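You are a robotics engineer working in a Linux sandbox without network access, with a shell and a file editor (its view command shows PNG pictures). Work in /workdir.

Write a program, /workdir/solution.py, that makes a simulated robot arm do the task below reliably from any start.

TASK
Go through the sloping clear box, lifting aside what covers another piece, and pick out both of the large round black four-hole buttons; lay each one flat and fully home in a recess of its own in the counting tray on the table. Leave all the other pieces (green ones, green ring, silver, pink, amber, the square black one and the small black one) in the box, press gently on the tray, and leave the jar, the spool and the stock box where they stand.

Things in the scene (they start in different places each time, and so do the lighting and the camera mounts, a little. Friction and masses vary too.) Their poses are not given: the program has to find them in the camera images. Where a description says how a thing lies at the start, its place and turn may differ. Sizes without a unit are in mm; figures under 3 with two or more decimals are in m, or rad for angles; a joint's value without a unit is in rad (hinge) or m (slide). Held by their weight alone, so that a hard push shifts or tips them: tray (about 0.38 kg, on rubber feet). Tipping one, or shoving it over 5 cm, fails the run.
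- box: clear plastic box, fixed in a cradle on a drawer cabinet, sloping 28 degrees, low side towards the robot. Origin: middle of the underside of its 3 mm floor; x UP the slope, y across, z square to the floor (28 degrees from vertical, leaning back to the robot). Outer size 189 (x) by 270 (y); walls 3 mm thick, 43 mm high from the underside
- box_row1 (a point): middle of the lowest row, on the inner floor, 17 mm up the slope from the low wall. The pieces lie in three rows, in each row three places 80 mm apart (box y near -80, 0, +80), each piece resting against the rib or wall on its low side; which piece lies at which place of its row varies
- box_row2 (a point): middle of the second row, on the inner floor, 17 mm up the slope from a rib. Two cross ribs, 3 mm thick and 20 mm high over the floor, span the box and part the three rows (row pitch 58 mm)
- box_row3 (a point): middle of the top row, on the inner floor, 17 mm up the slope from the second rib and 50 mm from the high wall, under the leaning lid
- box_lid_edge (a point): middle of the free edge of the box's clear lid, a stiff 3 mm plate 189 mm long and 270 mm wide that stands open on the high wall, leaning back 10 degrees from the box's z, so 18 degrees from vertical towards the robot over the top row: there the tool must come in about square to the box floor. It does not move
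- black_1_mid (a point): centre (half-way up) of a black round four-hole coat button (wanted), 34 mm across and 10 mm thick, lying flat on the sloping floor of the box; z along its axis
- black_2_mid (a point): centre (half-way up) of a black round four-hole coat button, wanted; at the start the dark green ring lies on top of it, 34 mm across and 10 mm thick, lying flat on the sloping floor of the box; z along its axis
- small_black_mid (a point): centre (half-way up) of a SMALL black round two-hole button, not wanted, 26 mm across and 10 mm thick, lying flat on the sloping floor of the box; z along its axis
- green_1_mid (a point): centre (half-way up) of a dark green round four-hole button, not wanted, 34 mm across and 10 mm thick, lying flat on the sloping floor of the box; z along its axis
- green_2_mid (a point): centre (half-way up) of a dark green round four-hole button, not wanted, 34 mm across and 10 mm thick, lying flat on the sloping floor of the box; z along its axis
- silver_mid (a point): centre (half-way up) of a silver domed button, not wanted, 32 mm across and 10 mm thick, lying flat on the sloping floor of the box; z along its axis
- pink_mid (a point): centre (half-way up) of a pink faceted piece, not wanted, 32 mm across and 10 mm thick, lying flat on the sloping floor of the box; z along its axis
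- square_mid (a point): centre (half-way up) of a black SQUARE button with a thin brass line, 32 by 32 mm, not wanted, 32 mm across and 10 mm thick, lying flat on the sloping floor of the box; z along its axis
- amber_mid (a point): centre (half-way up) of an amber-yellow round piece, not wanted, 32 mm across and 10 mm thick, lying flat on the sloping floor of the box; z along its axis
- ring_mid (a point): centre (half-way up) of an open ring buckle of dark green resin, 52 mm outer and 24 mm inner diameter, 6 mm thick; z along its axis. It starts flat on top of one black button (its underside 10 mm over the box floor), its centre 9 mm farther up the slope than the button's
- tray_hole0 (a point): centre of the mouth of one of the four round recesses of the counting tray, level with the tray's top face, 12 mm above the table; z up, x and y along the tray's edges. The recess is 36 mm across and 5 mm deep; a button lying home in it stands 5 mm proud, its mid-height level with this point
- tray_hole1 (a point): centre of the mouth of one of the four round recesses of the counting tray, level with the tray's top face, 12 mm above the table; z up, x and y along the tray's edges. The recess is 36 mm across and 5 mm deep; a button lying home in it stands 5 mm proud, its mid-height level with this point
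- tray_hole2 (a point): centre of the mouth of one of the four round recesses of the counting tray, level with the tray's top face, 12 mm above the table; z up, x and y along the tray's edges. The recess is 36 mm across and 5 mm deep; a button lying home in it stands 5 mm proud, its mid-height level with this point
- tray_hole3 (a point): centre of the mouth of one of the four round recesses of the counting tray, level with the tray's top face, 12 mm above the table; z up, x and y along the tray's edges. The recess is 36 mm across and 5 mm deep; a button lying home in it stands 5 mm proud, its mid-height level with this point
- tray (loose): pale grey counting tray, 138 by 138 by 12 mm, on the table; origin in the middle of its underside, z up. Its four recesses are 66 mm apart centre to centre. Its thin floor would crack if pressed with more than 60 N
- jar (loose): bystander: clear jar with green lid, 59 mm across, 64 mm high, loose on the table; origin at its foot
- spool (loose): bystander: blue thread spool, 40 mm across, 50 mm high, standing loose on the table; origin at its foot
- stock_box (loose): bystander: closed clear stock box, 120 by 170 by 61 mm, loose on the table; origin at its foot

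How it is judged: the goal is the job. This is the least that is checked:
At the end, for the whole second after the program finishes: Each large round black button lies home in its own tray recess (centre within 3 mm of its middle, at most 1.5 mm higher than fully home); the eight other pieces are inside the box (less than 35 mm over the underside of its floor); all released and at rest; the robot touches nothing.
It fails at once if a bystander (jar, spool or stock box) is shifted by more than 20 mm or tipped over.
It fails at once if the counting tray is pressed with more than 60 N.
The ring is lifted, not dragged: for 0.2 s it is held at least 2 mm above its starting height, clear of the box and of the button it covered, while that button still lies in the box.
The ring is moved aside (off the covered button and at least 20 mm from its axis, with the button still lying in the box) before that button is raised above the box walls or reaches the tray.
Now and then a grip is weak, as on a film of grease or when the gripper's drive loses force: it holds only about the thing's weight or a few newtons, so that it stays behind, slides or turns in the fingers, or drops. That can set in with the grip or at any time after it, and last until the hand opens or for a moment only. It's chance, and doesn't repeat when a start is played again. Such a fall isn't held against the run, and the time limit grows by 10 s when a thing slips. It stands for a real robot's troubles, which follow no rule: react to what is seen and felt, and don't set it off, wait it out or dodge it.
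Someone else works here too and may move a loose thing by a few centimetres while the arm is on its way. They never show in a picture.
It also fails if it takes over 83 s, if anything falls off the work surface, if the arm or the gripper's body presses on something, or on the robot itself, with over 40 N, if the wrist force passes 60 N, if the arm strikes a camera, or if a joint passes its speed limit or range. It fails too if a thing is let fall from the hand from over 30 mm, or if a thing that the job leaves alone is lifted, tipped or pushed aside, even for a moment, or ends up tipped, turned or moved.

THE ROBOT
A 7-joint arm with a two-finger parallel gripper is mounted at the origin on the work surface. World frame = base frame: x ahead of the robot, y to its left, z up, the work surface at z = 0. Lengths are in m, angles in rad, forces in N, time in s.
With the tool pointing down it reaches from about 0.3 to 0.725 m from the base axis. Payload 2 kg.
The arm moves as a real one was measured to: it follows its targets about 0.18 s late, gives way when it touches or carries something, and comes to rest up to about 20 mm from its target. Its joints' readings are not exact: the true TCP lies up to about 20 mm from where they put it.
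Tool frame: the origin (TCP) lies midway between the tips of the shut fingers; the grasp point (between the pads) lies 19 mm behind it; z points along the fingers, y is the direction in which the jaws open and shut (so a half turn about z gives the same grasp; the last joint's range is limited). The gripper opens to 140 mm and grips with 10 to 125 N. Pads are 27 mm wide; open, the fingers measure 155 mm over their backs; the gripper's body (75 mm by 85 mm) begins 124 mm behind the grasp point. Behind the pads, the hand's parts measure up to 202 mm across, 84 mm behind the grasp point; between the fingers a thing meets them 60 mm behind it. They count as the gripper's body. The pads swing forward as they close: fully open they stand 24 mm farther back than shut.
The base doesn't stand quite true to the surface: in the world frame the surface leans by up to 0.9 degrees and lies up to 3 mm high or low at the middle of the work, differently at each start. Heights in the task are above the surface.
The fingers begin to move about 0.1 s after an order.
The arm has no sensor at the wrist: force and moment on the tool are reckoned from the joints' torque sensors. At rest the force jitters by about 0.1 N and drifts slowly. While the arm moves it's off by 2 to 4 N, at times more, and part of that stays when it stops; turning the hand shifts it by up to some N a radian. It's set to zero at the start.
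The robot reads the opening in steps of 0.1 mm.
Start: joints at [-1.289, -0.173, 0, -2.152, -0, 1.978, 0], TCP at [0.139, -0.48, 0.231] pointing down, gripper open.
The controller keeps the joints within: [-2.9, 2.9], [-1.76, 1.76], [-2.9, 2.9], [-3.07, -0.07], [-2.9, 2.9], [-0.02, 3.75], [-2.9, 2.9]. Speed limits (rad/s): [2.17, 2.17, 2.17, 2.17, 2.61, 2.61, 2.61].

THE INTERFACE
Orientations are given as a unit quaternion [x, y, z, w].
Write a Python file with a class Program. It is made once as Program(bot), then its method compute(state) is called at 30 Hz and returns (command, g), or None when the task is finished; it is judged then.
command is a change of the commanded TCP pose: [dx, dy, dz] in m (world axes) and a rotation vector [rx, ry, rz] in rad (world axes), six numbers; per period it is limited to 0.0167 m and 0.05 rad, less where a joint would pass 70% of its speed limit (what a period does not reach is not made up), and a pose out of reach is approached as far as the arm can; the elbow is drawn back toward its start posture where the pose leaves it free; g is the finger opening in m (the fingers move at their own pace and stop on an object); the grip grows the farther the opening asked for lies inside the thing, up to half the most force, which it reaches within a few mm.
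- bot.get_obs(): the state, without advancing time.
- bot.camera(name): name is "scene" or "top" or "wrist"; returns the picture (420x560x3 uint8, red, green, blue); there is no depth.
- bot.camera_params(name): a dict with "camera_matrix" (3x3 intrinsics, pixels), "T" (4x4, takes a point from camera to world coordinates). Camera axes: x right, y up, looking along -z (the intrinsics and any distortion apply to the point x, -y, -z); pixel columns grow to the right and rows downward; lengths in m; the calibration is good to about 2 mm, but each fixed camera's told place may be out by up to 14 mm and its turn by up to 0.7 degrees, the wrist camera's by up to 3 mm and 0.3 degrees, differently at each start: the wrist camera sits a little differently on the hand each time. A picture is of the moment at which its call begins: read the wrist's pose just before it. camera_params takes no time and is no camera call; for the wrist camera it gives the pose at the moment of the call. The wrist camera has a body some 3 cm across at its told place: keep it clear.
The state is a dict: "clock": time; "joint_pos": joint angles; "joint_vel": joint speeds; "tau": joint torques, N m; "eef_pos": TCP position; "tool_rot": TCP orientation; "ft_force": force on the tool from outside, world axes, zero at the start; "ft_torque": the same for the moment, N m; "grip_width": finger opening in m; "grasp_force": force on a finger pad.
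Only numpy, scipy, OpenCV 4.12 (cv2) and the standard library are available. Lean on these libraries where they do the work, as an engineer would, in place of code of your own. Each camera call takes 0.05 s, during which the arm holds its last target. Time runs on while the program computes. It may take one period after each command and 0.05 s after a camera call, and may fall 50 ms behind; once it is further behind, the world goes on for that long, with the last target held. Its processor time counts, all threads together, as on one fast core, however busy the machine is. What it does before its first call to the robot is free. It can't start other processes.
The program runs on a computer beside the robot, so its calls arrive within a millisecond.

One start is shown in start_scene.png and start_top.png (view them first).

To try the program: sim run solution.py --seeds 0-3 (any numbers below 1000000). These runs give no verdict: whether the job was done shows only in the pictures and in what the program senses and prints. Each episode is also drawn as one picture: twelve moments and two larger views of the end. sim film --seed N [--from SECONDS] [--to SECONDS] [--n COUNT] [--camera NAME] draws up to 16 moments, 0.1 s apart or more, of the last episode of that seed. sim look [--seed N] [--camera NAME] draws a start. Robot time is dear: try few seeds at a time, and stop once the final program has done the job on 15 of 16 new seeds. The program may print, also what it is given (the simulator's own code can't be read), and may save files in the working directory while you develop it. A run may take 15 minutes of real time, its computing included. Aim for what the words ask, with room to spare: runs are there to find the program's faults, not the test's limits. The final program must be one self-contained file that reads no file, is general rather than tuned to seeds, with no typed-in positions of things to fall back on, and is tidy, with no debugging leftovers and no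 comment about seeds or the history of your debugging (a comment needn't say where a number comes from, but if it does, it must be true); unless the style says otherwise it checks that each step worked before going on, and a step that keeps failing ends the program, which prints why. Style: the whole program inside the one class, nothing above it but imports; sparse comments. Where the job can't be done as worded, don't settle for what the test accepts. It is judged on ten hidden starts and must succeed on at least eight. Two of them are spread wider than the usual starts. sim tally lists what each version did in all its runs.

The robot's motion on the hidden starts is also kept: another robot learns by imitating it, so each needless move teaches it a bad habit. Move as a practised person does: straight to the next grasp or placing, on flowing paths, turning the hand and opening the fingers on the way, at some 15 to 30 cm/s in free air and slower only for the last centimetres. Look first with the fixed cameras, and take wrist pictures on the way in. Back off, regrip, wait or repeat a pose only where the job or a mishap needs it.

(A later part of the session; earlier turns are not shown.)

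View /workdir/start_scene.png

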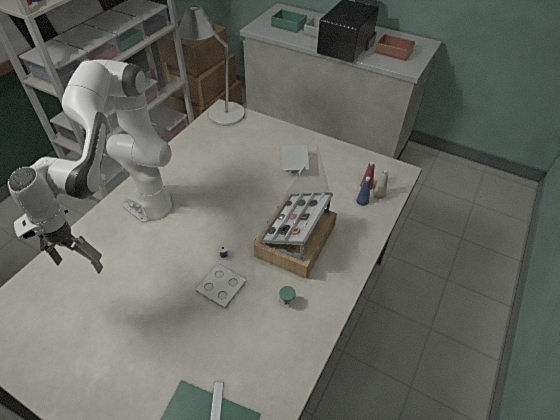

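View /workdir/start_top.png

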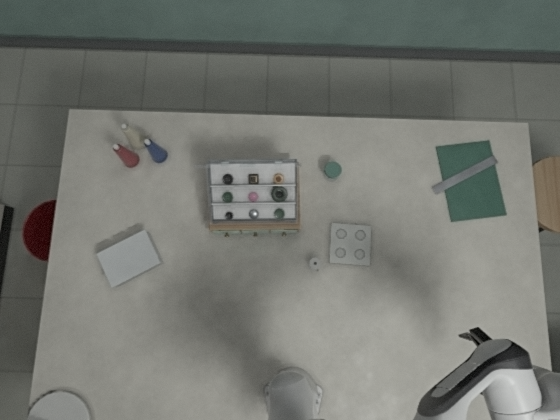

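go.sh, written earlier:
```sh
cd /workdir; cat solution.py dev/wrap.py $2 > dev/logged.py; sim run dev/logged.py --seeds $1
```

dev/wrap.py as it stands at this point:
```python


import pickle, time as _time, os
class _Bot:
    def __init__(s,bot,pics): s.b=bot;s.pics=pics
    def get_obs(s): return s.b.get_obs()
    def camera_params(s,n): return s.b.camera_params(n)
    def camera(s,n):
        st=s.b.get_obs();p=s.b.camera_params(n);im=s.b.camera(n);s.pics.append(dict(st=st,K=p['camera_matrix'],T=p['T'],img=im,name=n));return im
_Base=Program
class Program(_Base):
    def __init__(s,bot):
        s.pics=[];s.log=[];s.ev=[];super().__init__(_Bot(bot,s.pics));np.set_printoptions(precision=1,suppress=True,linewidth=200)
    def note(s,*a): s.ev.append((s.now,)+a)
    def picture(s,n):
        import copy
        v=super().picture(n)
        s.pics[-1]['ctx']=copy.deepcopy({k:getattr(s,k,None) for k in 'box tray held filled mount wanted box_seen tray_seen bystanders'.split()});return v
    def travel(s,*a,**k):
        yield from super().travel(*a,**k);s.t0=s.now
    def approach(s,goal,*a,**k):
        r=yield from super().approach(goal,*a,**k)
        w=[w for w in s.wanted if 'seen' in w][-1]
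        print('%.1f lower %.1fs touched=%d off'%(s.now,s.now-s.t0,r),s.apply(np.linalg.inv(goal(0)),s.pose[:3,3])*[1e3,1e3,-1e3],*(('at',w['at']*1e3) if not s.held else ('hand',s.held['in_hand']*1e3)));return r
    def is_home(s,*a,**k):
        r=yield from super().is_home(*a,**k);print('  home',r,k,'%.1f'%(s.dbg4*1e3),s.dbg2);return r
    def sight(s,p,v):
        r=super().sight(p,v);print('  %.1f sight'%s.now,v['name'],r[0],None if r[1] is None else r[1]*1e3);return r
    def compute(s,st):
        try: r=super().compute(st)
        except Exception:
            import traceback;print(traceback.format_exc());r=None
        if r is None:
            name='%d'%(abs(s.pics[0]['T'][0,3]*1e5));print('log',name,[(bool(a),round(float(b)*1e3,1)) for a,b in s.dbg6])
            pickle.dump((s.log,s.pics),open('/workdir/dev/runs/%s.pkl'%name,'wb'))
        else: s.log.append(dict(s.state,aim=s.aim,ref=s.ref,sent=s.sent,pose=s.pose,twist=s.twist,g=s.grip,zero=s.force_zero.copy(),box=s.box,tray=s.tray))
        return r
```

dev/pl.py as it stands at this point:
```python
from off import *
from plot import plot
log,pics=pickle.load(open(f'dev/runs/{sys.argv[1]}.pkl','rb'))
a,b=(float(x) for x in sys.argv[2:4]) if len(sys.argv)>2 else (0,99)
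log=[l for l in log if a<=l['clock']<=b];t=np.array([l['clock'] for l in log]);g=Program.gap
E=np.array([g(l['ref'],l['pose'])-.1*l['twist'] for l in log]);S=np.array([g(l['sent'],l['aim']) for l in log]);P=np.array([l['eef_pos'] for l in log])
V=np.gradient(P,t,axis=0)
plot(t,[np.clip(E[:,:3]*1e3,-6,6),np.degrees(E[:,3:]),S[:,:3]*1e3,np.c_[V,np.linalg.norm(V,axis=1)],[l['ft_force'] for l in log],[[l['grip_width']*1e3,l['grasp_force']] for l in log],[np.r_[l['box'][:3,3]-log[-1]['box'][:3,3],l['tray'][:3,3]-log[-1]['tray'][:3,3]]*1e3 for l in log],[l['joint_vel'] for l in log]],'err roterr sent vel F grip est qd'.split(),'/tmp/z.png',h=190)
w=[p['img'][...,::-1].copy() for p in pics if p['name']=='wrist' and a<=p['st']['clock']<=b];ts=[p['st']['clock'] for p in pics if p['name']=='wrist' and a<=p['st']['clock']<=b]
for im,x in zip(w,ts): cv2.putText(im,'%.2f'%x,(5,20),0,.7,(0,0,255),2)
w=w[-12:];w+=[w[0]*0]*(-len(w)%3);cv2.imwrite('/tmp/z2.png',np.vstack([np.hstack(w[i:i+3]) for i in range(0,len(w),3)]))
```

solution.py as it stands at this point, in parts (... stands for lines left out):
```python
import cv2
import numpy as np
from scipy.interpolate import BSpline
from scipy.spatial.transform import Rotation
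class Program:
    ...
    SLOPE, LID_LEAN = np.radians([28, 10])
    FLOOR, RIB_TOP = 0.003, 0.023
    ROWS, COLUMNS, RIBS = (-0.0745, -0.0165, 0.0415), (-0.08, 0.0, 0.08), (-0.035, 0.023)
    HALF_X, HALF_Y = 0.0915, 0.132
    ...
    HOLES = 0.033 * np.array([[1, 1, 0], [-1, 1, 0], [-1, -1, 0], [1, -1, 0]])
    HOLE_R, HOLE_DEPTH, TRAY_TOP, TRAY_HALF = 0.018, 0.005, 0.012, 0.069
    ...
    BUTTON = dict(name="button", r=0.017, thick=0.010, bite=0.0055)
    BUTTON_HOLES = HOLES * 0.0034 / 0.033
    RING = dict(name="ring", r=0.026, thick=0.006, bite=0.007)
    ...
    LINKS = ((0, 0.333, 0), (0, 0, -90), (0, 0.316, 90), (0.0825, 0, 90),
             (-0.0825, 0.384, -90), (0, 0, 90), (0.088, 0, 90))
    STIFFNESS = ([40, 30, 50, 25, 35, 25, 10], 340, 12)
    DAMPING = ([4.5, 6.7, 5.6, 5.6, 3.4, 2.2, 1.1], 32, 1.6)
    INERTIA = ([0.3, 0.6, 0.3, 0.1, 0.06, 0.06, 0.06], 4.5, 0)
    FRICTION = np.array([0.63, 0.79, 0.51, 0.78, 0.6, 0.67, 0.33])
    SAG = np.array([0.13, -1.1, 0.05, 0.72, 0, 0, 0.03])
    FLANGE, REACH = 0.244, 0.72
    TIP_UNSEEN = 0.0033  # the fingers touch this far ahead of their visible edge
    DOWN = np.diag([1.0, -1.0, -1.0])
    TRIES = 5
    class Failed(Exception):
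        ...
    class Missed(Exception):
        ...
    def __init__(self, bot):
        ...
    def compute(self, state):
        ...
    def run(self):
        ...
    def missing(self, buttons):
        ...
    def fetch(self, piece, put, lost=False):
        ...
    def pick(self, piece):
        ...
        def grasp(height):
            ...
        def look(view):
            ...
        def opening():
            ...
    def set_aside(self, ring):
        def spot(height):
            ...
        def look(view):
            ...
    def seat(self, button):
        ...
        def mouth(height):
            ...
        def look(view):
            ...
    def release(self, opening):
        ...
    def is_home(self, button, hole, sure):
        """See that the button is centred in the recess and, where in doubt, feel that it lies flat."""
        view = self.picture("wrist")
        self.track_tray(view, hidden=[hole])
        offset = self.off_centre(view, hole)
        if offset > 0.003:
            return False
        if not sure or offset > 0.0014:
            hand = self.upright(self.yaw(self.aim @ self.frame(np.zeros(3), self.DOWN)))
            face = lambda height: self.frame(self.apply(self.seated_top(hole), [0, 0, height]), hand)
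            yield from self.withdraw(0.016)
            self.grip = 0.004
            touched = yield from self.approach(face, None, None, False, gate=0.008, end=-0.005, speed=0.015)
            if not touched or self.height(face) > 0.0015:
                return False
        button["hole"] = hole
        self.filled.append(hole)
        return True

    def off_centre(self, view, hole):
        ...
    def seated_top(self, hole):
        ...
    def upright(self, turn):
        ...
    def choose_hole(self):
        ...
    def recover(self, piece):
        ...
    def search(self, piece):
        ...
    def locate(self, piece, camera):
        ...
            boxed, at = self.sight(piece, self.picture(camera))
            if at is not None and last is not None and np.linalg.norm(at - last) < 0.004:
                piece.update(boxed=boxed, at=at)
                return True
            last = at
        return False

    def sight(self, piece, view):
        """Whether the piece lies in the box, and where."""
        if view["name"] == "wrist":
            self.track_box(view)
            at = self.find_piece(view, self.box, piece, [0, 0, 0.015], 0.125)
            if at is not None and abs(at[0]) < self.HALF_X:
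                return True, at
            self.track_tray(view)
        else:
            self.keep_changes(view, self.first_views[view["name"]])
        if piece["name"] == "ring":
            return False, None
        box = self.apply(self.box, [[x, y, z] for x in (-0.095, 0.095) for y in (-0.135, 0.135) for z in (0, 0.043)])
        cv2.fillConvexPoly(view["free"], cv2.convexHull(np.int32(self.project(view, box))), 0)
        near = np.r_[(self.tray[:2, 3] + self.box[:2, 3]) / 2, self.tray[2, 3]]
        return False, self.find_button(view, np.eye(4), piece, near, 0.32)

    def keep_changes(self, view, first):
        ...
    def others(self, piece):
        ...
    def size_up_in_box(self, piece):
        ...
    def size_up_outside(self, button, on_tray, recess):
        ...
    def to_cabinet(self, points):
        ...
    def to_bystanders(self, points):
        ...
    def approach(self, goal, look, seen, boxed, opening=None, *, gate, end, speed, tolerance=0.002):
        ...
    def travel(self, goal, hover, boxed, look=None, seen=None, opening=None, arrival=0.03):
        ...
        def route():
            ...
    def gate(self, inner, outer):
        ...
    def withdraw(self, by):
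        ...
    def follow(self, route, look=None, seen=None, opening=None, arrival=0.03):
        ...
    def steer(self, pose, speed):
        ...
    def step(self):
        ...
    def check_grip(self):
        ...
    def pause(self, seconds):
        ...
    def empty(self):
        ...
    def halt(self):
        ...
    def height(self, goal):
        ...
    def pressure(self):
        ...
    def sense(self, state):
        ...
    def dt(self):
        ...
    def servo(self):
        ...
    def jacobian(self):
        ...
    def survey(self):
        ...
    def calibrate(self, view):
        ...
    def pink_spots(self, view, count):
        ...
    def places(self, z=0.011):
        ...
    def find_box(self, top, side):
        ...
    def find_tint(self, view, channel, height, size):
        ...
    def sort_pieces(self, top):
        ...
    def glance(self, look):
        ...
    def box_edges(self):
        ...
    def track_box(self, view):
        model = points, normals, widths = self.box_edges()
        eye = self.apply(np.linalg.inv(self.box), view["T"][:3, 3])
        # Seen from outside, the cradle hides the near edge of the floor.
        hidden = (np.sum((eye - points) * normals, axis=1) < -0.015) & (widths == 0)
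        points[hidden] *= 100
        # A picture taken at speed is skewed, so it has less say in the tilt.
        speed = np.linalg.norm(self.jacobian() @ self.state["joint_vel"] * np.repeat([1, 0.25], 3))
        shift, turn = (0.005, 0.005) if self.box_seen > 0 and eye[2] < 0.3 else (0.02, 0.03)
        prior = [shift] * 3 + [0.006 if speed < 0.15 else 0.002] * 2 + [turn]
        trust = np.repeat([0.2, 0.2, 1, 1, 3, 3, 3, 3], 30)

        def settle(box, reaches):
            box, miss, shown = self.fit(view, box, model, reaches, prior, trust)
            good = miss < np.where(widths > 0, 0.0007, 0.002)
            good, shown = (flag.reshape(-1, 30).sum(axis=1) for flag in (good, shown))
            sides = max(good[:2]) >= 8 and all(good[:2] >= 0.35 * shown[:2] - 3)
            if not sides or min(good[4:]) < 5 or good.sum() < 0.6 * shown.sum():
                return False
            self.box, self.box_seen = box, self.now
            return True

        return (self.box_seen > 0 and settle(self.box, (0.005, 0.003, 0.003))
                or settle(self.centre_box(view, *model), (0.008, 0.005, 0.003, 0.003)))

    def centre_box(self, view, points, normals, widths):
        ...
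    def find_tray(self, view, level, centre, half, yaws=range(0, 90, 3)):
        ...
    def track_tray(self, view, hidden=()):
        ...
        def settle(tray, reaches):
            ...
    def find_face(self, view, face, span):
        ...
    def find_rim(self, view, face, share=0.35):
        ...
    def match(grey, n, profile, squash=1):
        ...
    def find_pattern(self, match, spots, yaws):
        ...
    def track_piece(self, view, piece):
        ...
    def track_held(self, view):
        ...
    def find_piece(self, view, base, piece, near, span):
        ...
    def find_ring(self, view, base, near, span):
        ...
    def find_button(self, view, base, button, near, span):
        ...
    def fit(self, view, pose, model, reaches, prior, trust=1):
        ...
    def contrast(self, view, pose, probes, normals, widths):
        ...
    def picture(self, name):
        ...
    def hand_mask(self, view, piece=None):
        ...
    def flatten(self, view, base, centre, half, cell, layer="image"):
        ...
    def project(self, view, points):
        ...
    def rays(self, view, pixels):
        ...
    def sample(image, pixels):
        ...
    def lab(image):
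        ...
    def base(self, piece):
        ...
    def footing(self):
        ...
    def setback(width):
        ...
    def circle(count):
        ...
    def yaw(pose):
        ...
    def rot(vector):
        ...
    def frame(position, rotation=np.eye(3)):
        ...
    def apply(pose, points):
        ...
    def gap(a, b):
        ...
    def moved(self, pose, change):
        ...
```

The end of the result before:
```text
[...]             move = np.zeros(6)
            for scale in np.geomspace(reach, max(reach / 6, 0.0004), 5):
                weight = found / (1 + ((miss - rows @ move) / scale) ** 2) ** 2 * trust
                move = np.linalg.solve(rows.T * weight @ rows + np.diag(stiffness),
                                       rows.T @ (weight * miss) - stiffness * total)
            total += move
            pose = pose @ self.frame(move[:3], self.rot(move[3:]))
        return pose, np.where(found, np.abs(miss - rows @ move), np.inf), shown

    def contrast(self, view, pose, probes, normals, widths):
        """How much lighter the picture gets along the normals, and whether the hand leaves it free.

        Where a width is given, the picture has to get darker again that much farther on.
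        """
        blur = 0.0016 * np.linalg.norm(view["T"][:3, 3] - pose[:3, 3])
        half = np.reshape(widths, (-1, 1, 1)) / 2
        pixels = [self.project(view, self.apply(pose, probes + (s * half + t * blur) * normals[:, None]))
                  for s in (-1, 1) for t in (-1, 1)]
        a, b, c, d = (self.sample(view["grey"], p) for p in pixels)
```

```bash
cd /workdir && sed -i 's/A picture taken at speed is skewed, so it has less say in the tilt./A picture taken at speed is less exact, so it has less say in the tilt./; s/# Seen from outside, the cradle hides the near edge of the floor./# Seen from outside, the cradle hides the near edge of the floor: its points are put out of sight./' solution.py
python3 - <<'E'
s=open('/workdir/dev/wrap.py').read()
s=s.replace(",'%.1f'%(s.dbg4*1e3),s.dbg2)",")").replace(",[(bool(a),round(float(b)*1e3,1)) for a,b in s.dbg6]","")
s=s.replace("    def sight(","    def off_centre(s,v,h):\n        r=super().off_centre(v,h);print('  off centre',h,'%.1f'%(r*1e3));return r\n    def sight(")
open('/workdir/dev/wrap.py','w').write(s)
E
grep -n dbg dev/wrap.py; cat > dev/near.py <<'E'

_B2=Program
class Program(_B2):
    def choose_hole(s):
        c=np.linalg.norm(s.apply(s.tray,s.HOLES)[:,:2],axis=1);c[s.filled]=9;return int(c.argmin())
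E
bash dev/go.sh 32-33 dev/near.py; python3 dev/clear.py 2
```

```text
seed 32: ran (29.2 s, 0.28 s of it while the program computed)
  peaks (forces smoothed over 0.04 s; joint_speed as a share of its limit): {'wrist_N': 7.89, 'joint_speed': 0.36}
  printed:
    4.8 lower 0.9s touched=0 off [-0.2 -0.8  1. ] at [ 41.6 -79.4  13. ]
    9.5 lower 1.2s touched=1 off [-0.1 -0.1 -4.5] hand [-3.2 -0.1 -6.3]
      off centre 1 0.4
      home True {'sure': True}
    14.1 lower 0.9s touched=0 off [ 0.2 -0.4  1.2] at [-7.  82.1 19. ]
    17.0 lower 1.0s touched=0 off [ 0.1 -0.4  1.2] hand [-1.5 -0.  -9.5]
    19.7 lower 0.9s touched=0 off [-0.3 -0.6  0.7] at [-16.9  83.3  13. ]
    24.4 lower 0.9s touched=1 off [-0.7  0.2 -0.7] hand [-5.5 -0.2 -6.6]
      off centre 0 0.7
    26.7 lower 1.2s touched=1 off [-0.1  0.1  1.4] at [ 431.8 -284.8   26.9]
      home True {'sure': np.False_}
      off centre 1 0.5
    Both buttons lie in the tray.
    log 33201
seed 33: ran (26.06 s, 0.28 s of it while the program computed)
  peaks (forces smoothed over 0.04 s; joint_speed as a share of its limit): {'wrist_N': 7.79, 'joint_speed': 0.35}; upsets: ['tray was moved 18 mm at 7.0 s']
  printed:
    4.8 lower 0.9s touched=0 off [ 0.1 -0.6  0.8] at [ 41.3 -79.6  13. ]
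    9.8 lower 1.6s touched=1 off [ 0.8  0.5 -4.5] hand [-3.6 -0.1 -6.5]
      off centre 1 1.0
      home True {'sure': True}
    13.7 lower 1.0s touched=0 off [ 0.1 -0.   1.2] at [ -7.1 -79.9  19. ]
    16.4 lower 1.2s touched=0 off [0.1 0.2 1.2] hand [-2.6  0.2 -9.6]
    18.7 lower 0.9s touched=0 off [-0.   0.2  1.1] at [-16.7 -79.   13. ]
    23.4 lower 1.1s touched=1 off [-0.   0.1 -5.3] hand [-3.5 -0.  -6.5]
      off centre 2 0.6
      home True {'sure': True}
      off centre 1 1.0
      off centre 2 0.8
    Both buttons lie in the tray.
    log 36169
seed 32 drawn, picture: /workdir/pics/film_70_32.png
seed 33 drawn, picture: /workdir/pics/film_70_33.png
2 run
36169 pad-lid 16@5.7 pad-wall 12@17.0 pad-rib 5@18.4 low-lid 12@5.7 low-wall 12@5.7 fing-lid 16@16.8 fing-wall 18@16.7 body-lid 8@16.8 link-lid 19@16.7 q4 -2.63 q6 2.94 q7 0.79
33201 pad-lid 17@5.7 pad-wall 8@13.8 pad-rib 5@4.7 low-lid 13@5.7 low-wall 13@5.7 fing-lid 17@17.5 fing-wall 18@17.2 body-lid 10@17.2 link-lid 20@17.2 q4 -2.79 q6 2.92 q7 0.80
```

```bash
cd /workdir && python3 dev/pl.py 33201 23 29; python3 - <<'E'
import pickle,cv2,numpy as np
log,pics=pickle.load(open('/workdir/dev/runs/33201.pkl','rb'))
w=[p for p in pics if p['name']=='wrist' and p['st']['clock']>22.9]
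W=[]
for p in w[-4:]:
    im=cv2.resize(p['img'][130:290,170:390,::-1],None,fx=4,fy=4,interpolation=cv2.INTER_CUBIC);cv2.putText(im,'%.2f'%p['st']['clock'],(5,20),0,.7,(0,0,255),2);W.append(im)
cv2.imwrite('/tmp/z2.png',np.vstack([np.hstack(W[:2]),np.hstack(W[2:])]))
E
```

View /tmp/z2.png

View /tmp/z.png

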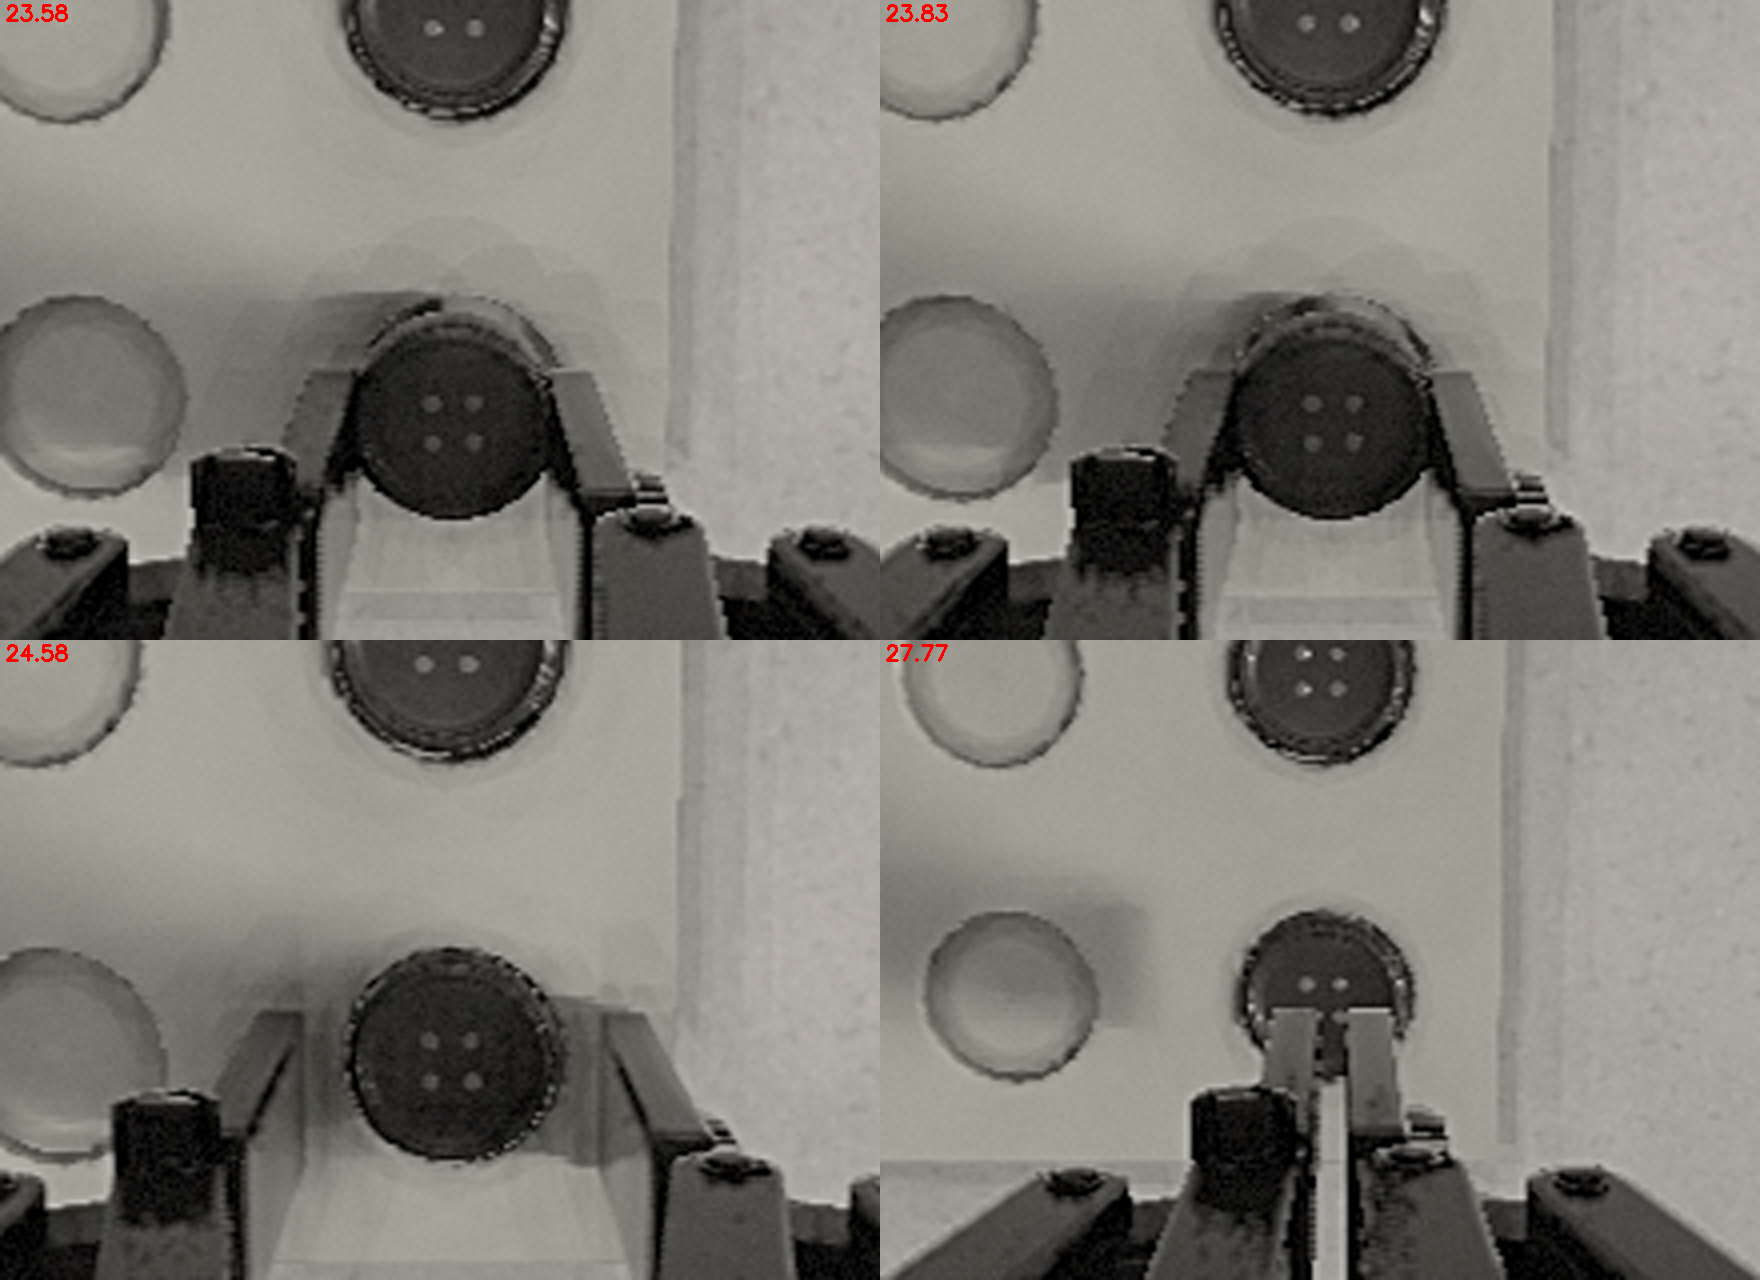

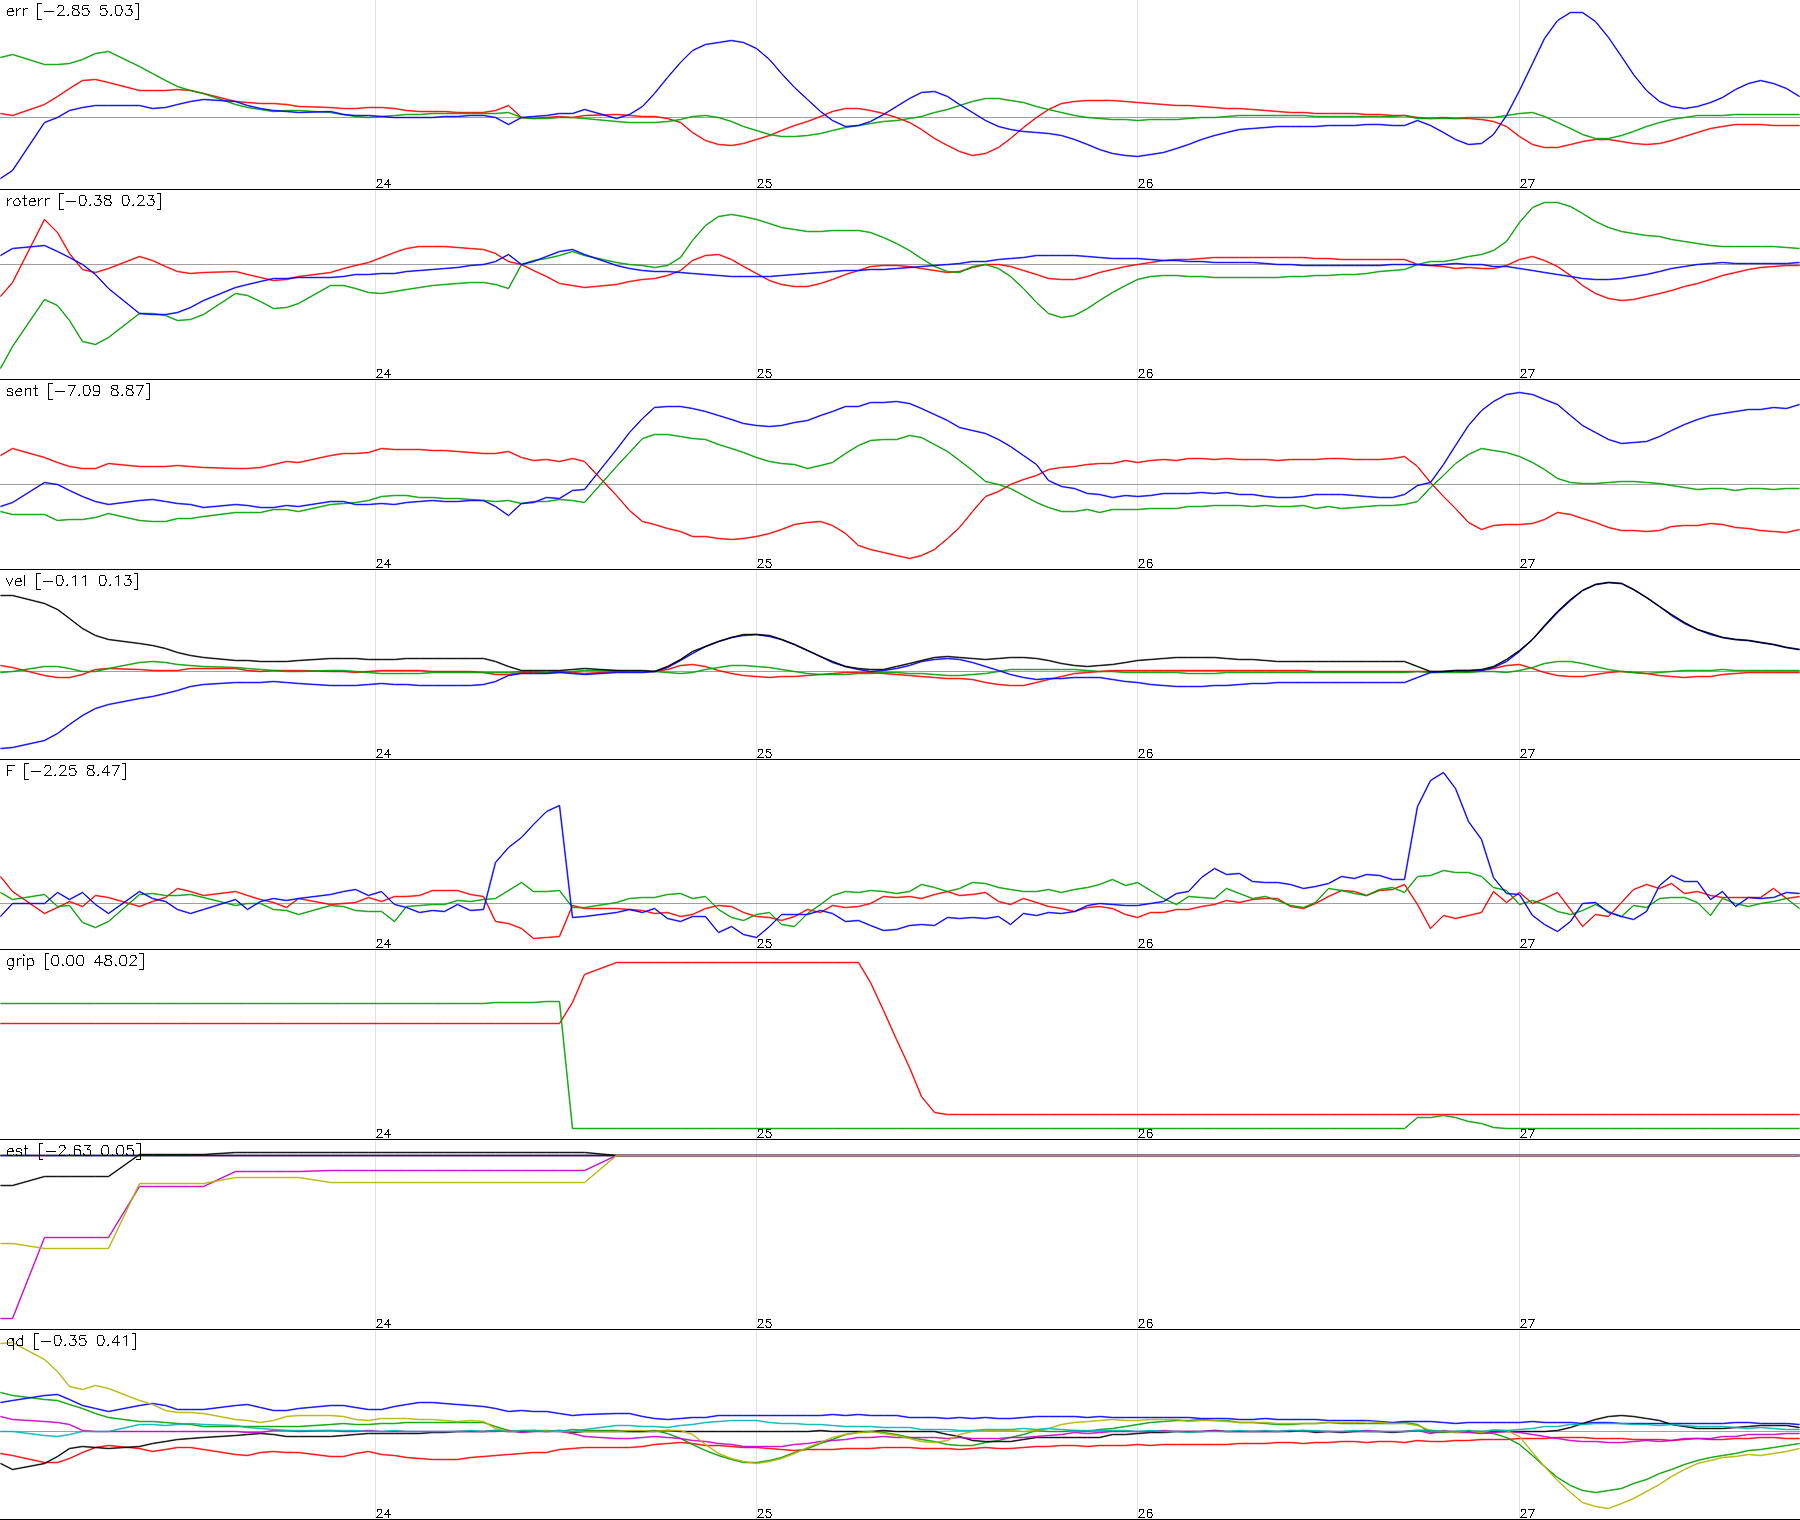

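```bash
cd /workdir && sed -i 's/self.height(face) > 0.0015/self.height(face) > 0.0024/' solution.py && md5sum solution.py && sim run solution.py --seeds 100-107
cat > dev/ends.py <<'E'
import sys,glob,cv2,os,numpy as np
W=[]
for s in sys.argv[1:]:
    im=cv2.imread(max(glob.glob(f'/workdir/pics/film_*_{s}.png'),key=os.path.getmtime))[675:]
    a=im[:330,50:550];b=cv2.resize(im[110:330,700:1033],(500,330),interpolation=cv2.INTER_CUBIC);x=np.hstack([a,b]);cv2.putText(x,s,(5,45),0,.9,(0,0,255),2);W.append(x)
cv2.imwrite('/tmp/e.png',np.vstack([np.hstack(W[i:i+2]) for i in range(0,len(W),2)]))
E
python3 dev/ends.py 100 101 102 103 104 105 106 107
```

View /tmp/e.png

```text
24797e5bb369a84ba90afa804ca4f482  solution.py
seed 100: ran (25.27 s, 0.22 s of it while the program computed)
  peaks (forces smoothed over 0.04 s; joint_speed as a share of its limit): {'wrist_N': 7.27, 'joint_speed': 0.34}
  printed:
    Both buttons lie in the tray.
seed 101: ran (29.36 s, 0.23 s of it while the program computed)
  peaks (forces smoothed over 0.04 s; joint_speed as a share of its limit): {'wrist_N': 6.7, 'joint_speed': 0.34}
  printed:
    18.0 s, button: it slipped from the fingers
    Both buttons lie in the tray.
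seed 102: ran (24.18 s, 0.2 s of it while the program computed)
  peaks (forces smoothed over 0.04 s; joint_speed as a share of its limit): {'wrist_N': 6.09, 'joint_speed': 0.51}; upsets: ['tray was moved 26 mm at 7.1 s']
  printed:
    Both buttons lie in the tray.
seed 103: ran (26.79 s, 0.19 s of it while the program computed)
  peaks (forces smoothed over 0.04 s; joint_speed as a share of its limit): {'wrist_N': 7.28, 'joint_speed': 0.34}; upsets: ['tray was moved 18 mm at 7.6 s']
  printed:
    Both buttons lie in the tray.
seed 104: ran (27.82 s, 0.19 s of it while the program computed)
  peaks (forces smoothed over 0.04 s; joint_speed as a share of its limit): {'wrist_N': 6.08, 'joint_speed': 0.48}
  printed:
    Both buttons lie in the tray.
seed 105: ran (27.22 s, 0.21 s of it while the program computed)
  peaks (forces smoothed over 0.04 s; joint_speed as a share of its limit): {'wrist_N': 6.87, 'joint_speed': 0.3}; upsets: ['tray was moved 29 mm at 7.6 s']
  printed:
    Both buttons lie in the tray.
seed 106: ran (31.45 s, 0.18 s of it while the program computed)
  peaks (forces smoothed over 0.04 s; joint_speed as a share of its limit): {'wrist_N': 5.83, 'joint_speed': 0.45}
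  printed:
    20.1 s, button: it slipped from the fingers
    Both buttons lie in the tray.
seed 107: ran (34.38 s, 0.19 s of it while the program computed)
  peaks (forces smoothed over 0.04 s; joint_speed as a share of its limit): {'wrist_N': 7.03, 'joint_speed': 0.33}
  printed:
    20.1 s, button: it slipped from the fingers
    23.0 s, button: it slipped from the fingers
    Both buttons lie in the tray.
seed 100 drawn, picture: /workdir/pics/film_78_100.png
seed 101 drawn, picture: /workdir/pics/film_78_101.png
seed 102 drawn, picture: /workdir/pics/film_78_102.png
seed 103 drawn, picture: /workdir/pics/film_78_103.png
seed 104 drawn, picture: /workdir/pics/film_78_104.png
seed 105 drawn, picture: /workdir/pics/film_78_105.png
seed 106 drawn, picture: /workdir/pics/film_78_106.png
seed 107 drawn, picture: /workdir/pics/film_78_107.png
8 run
```

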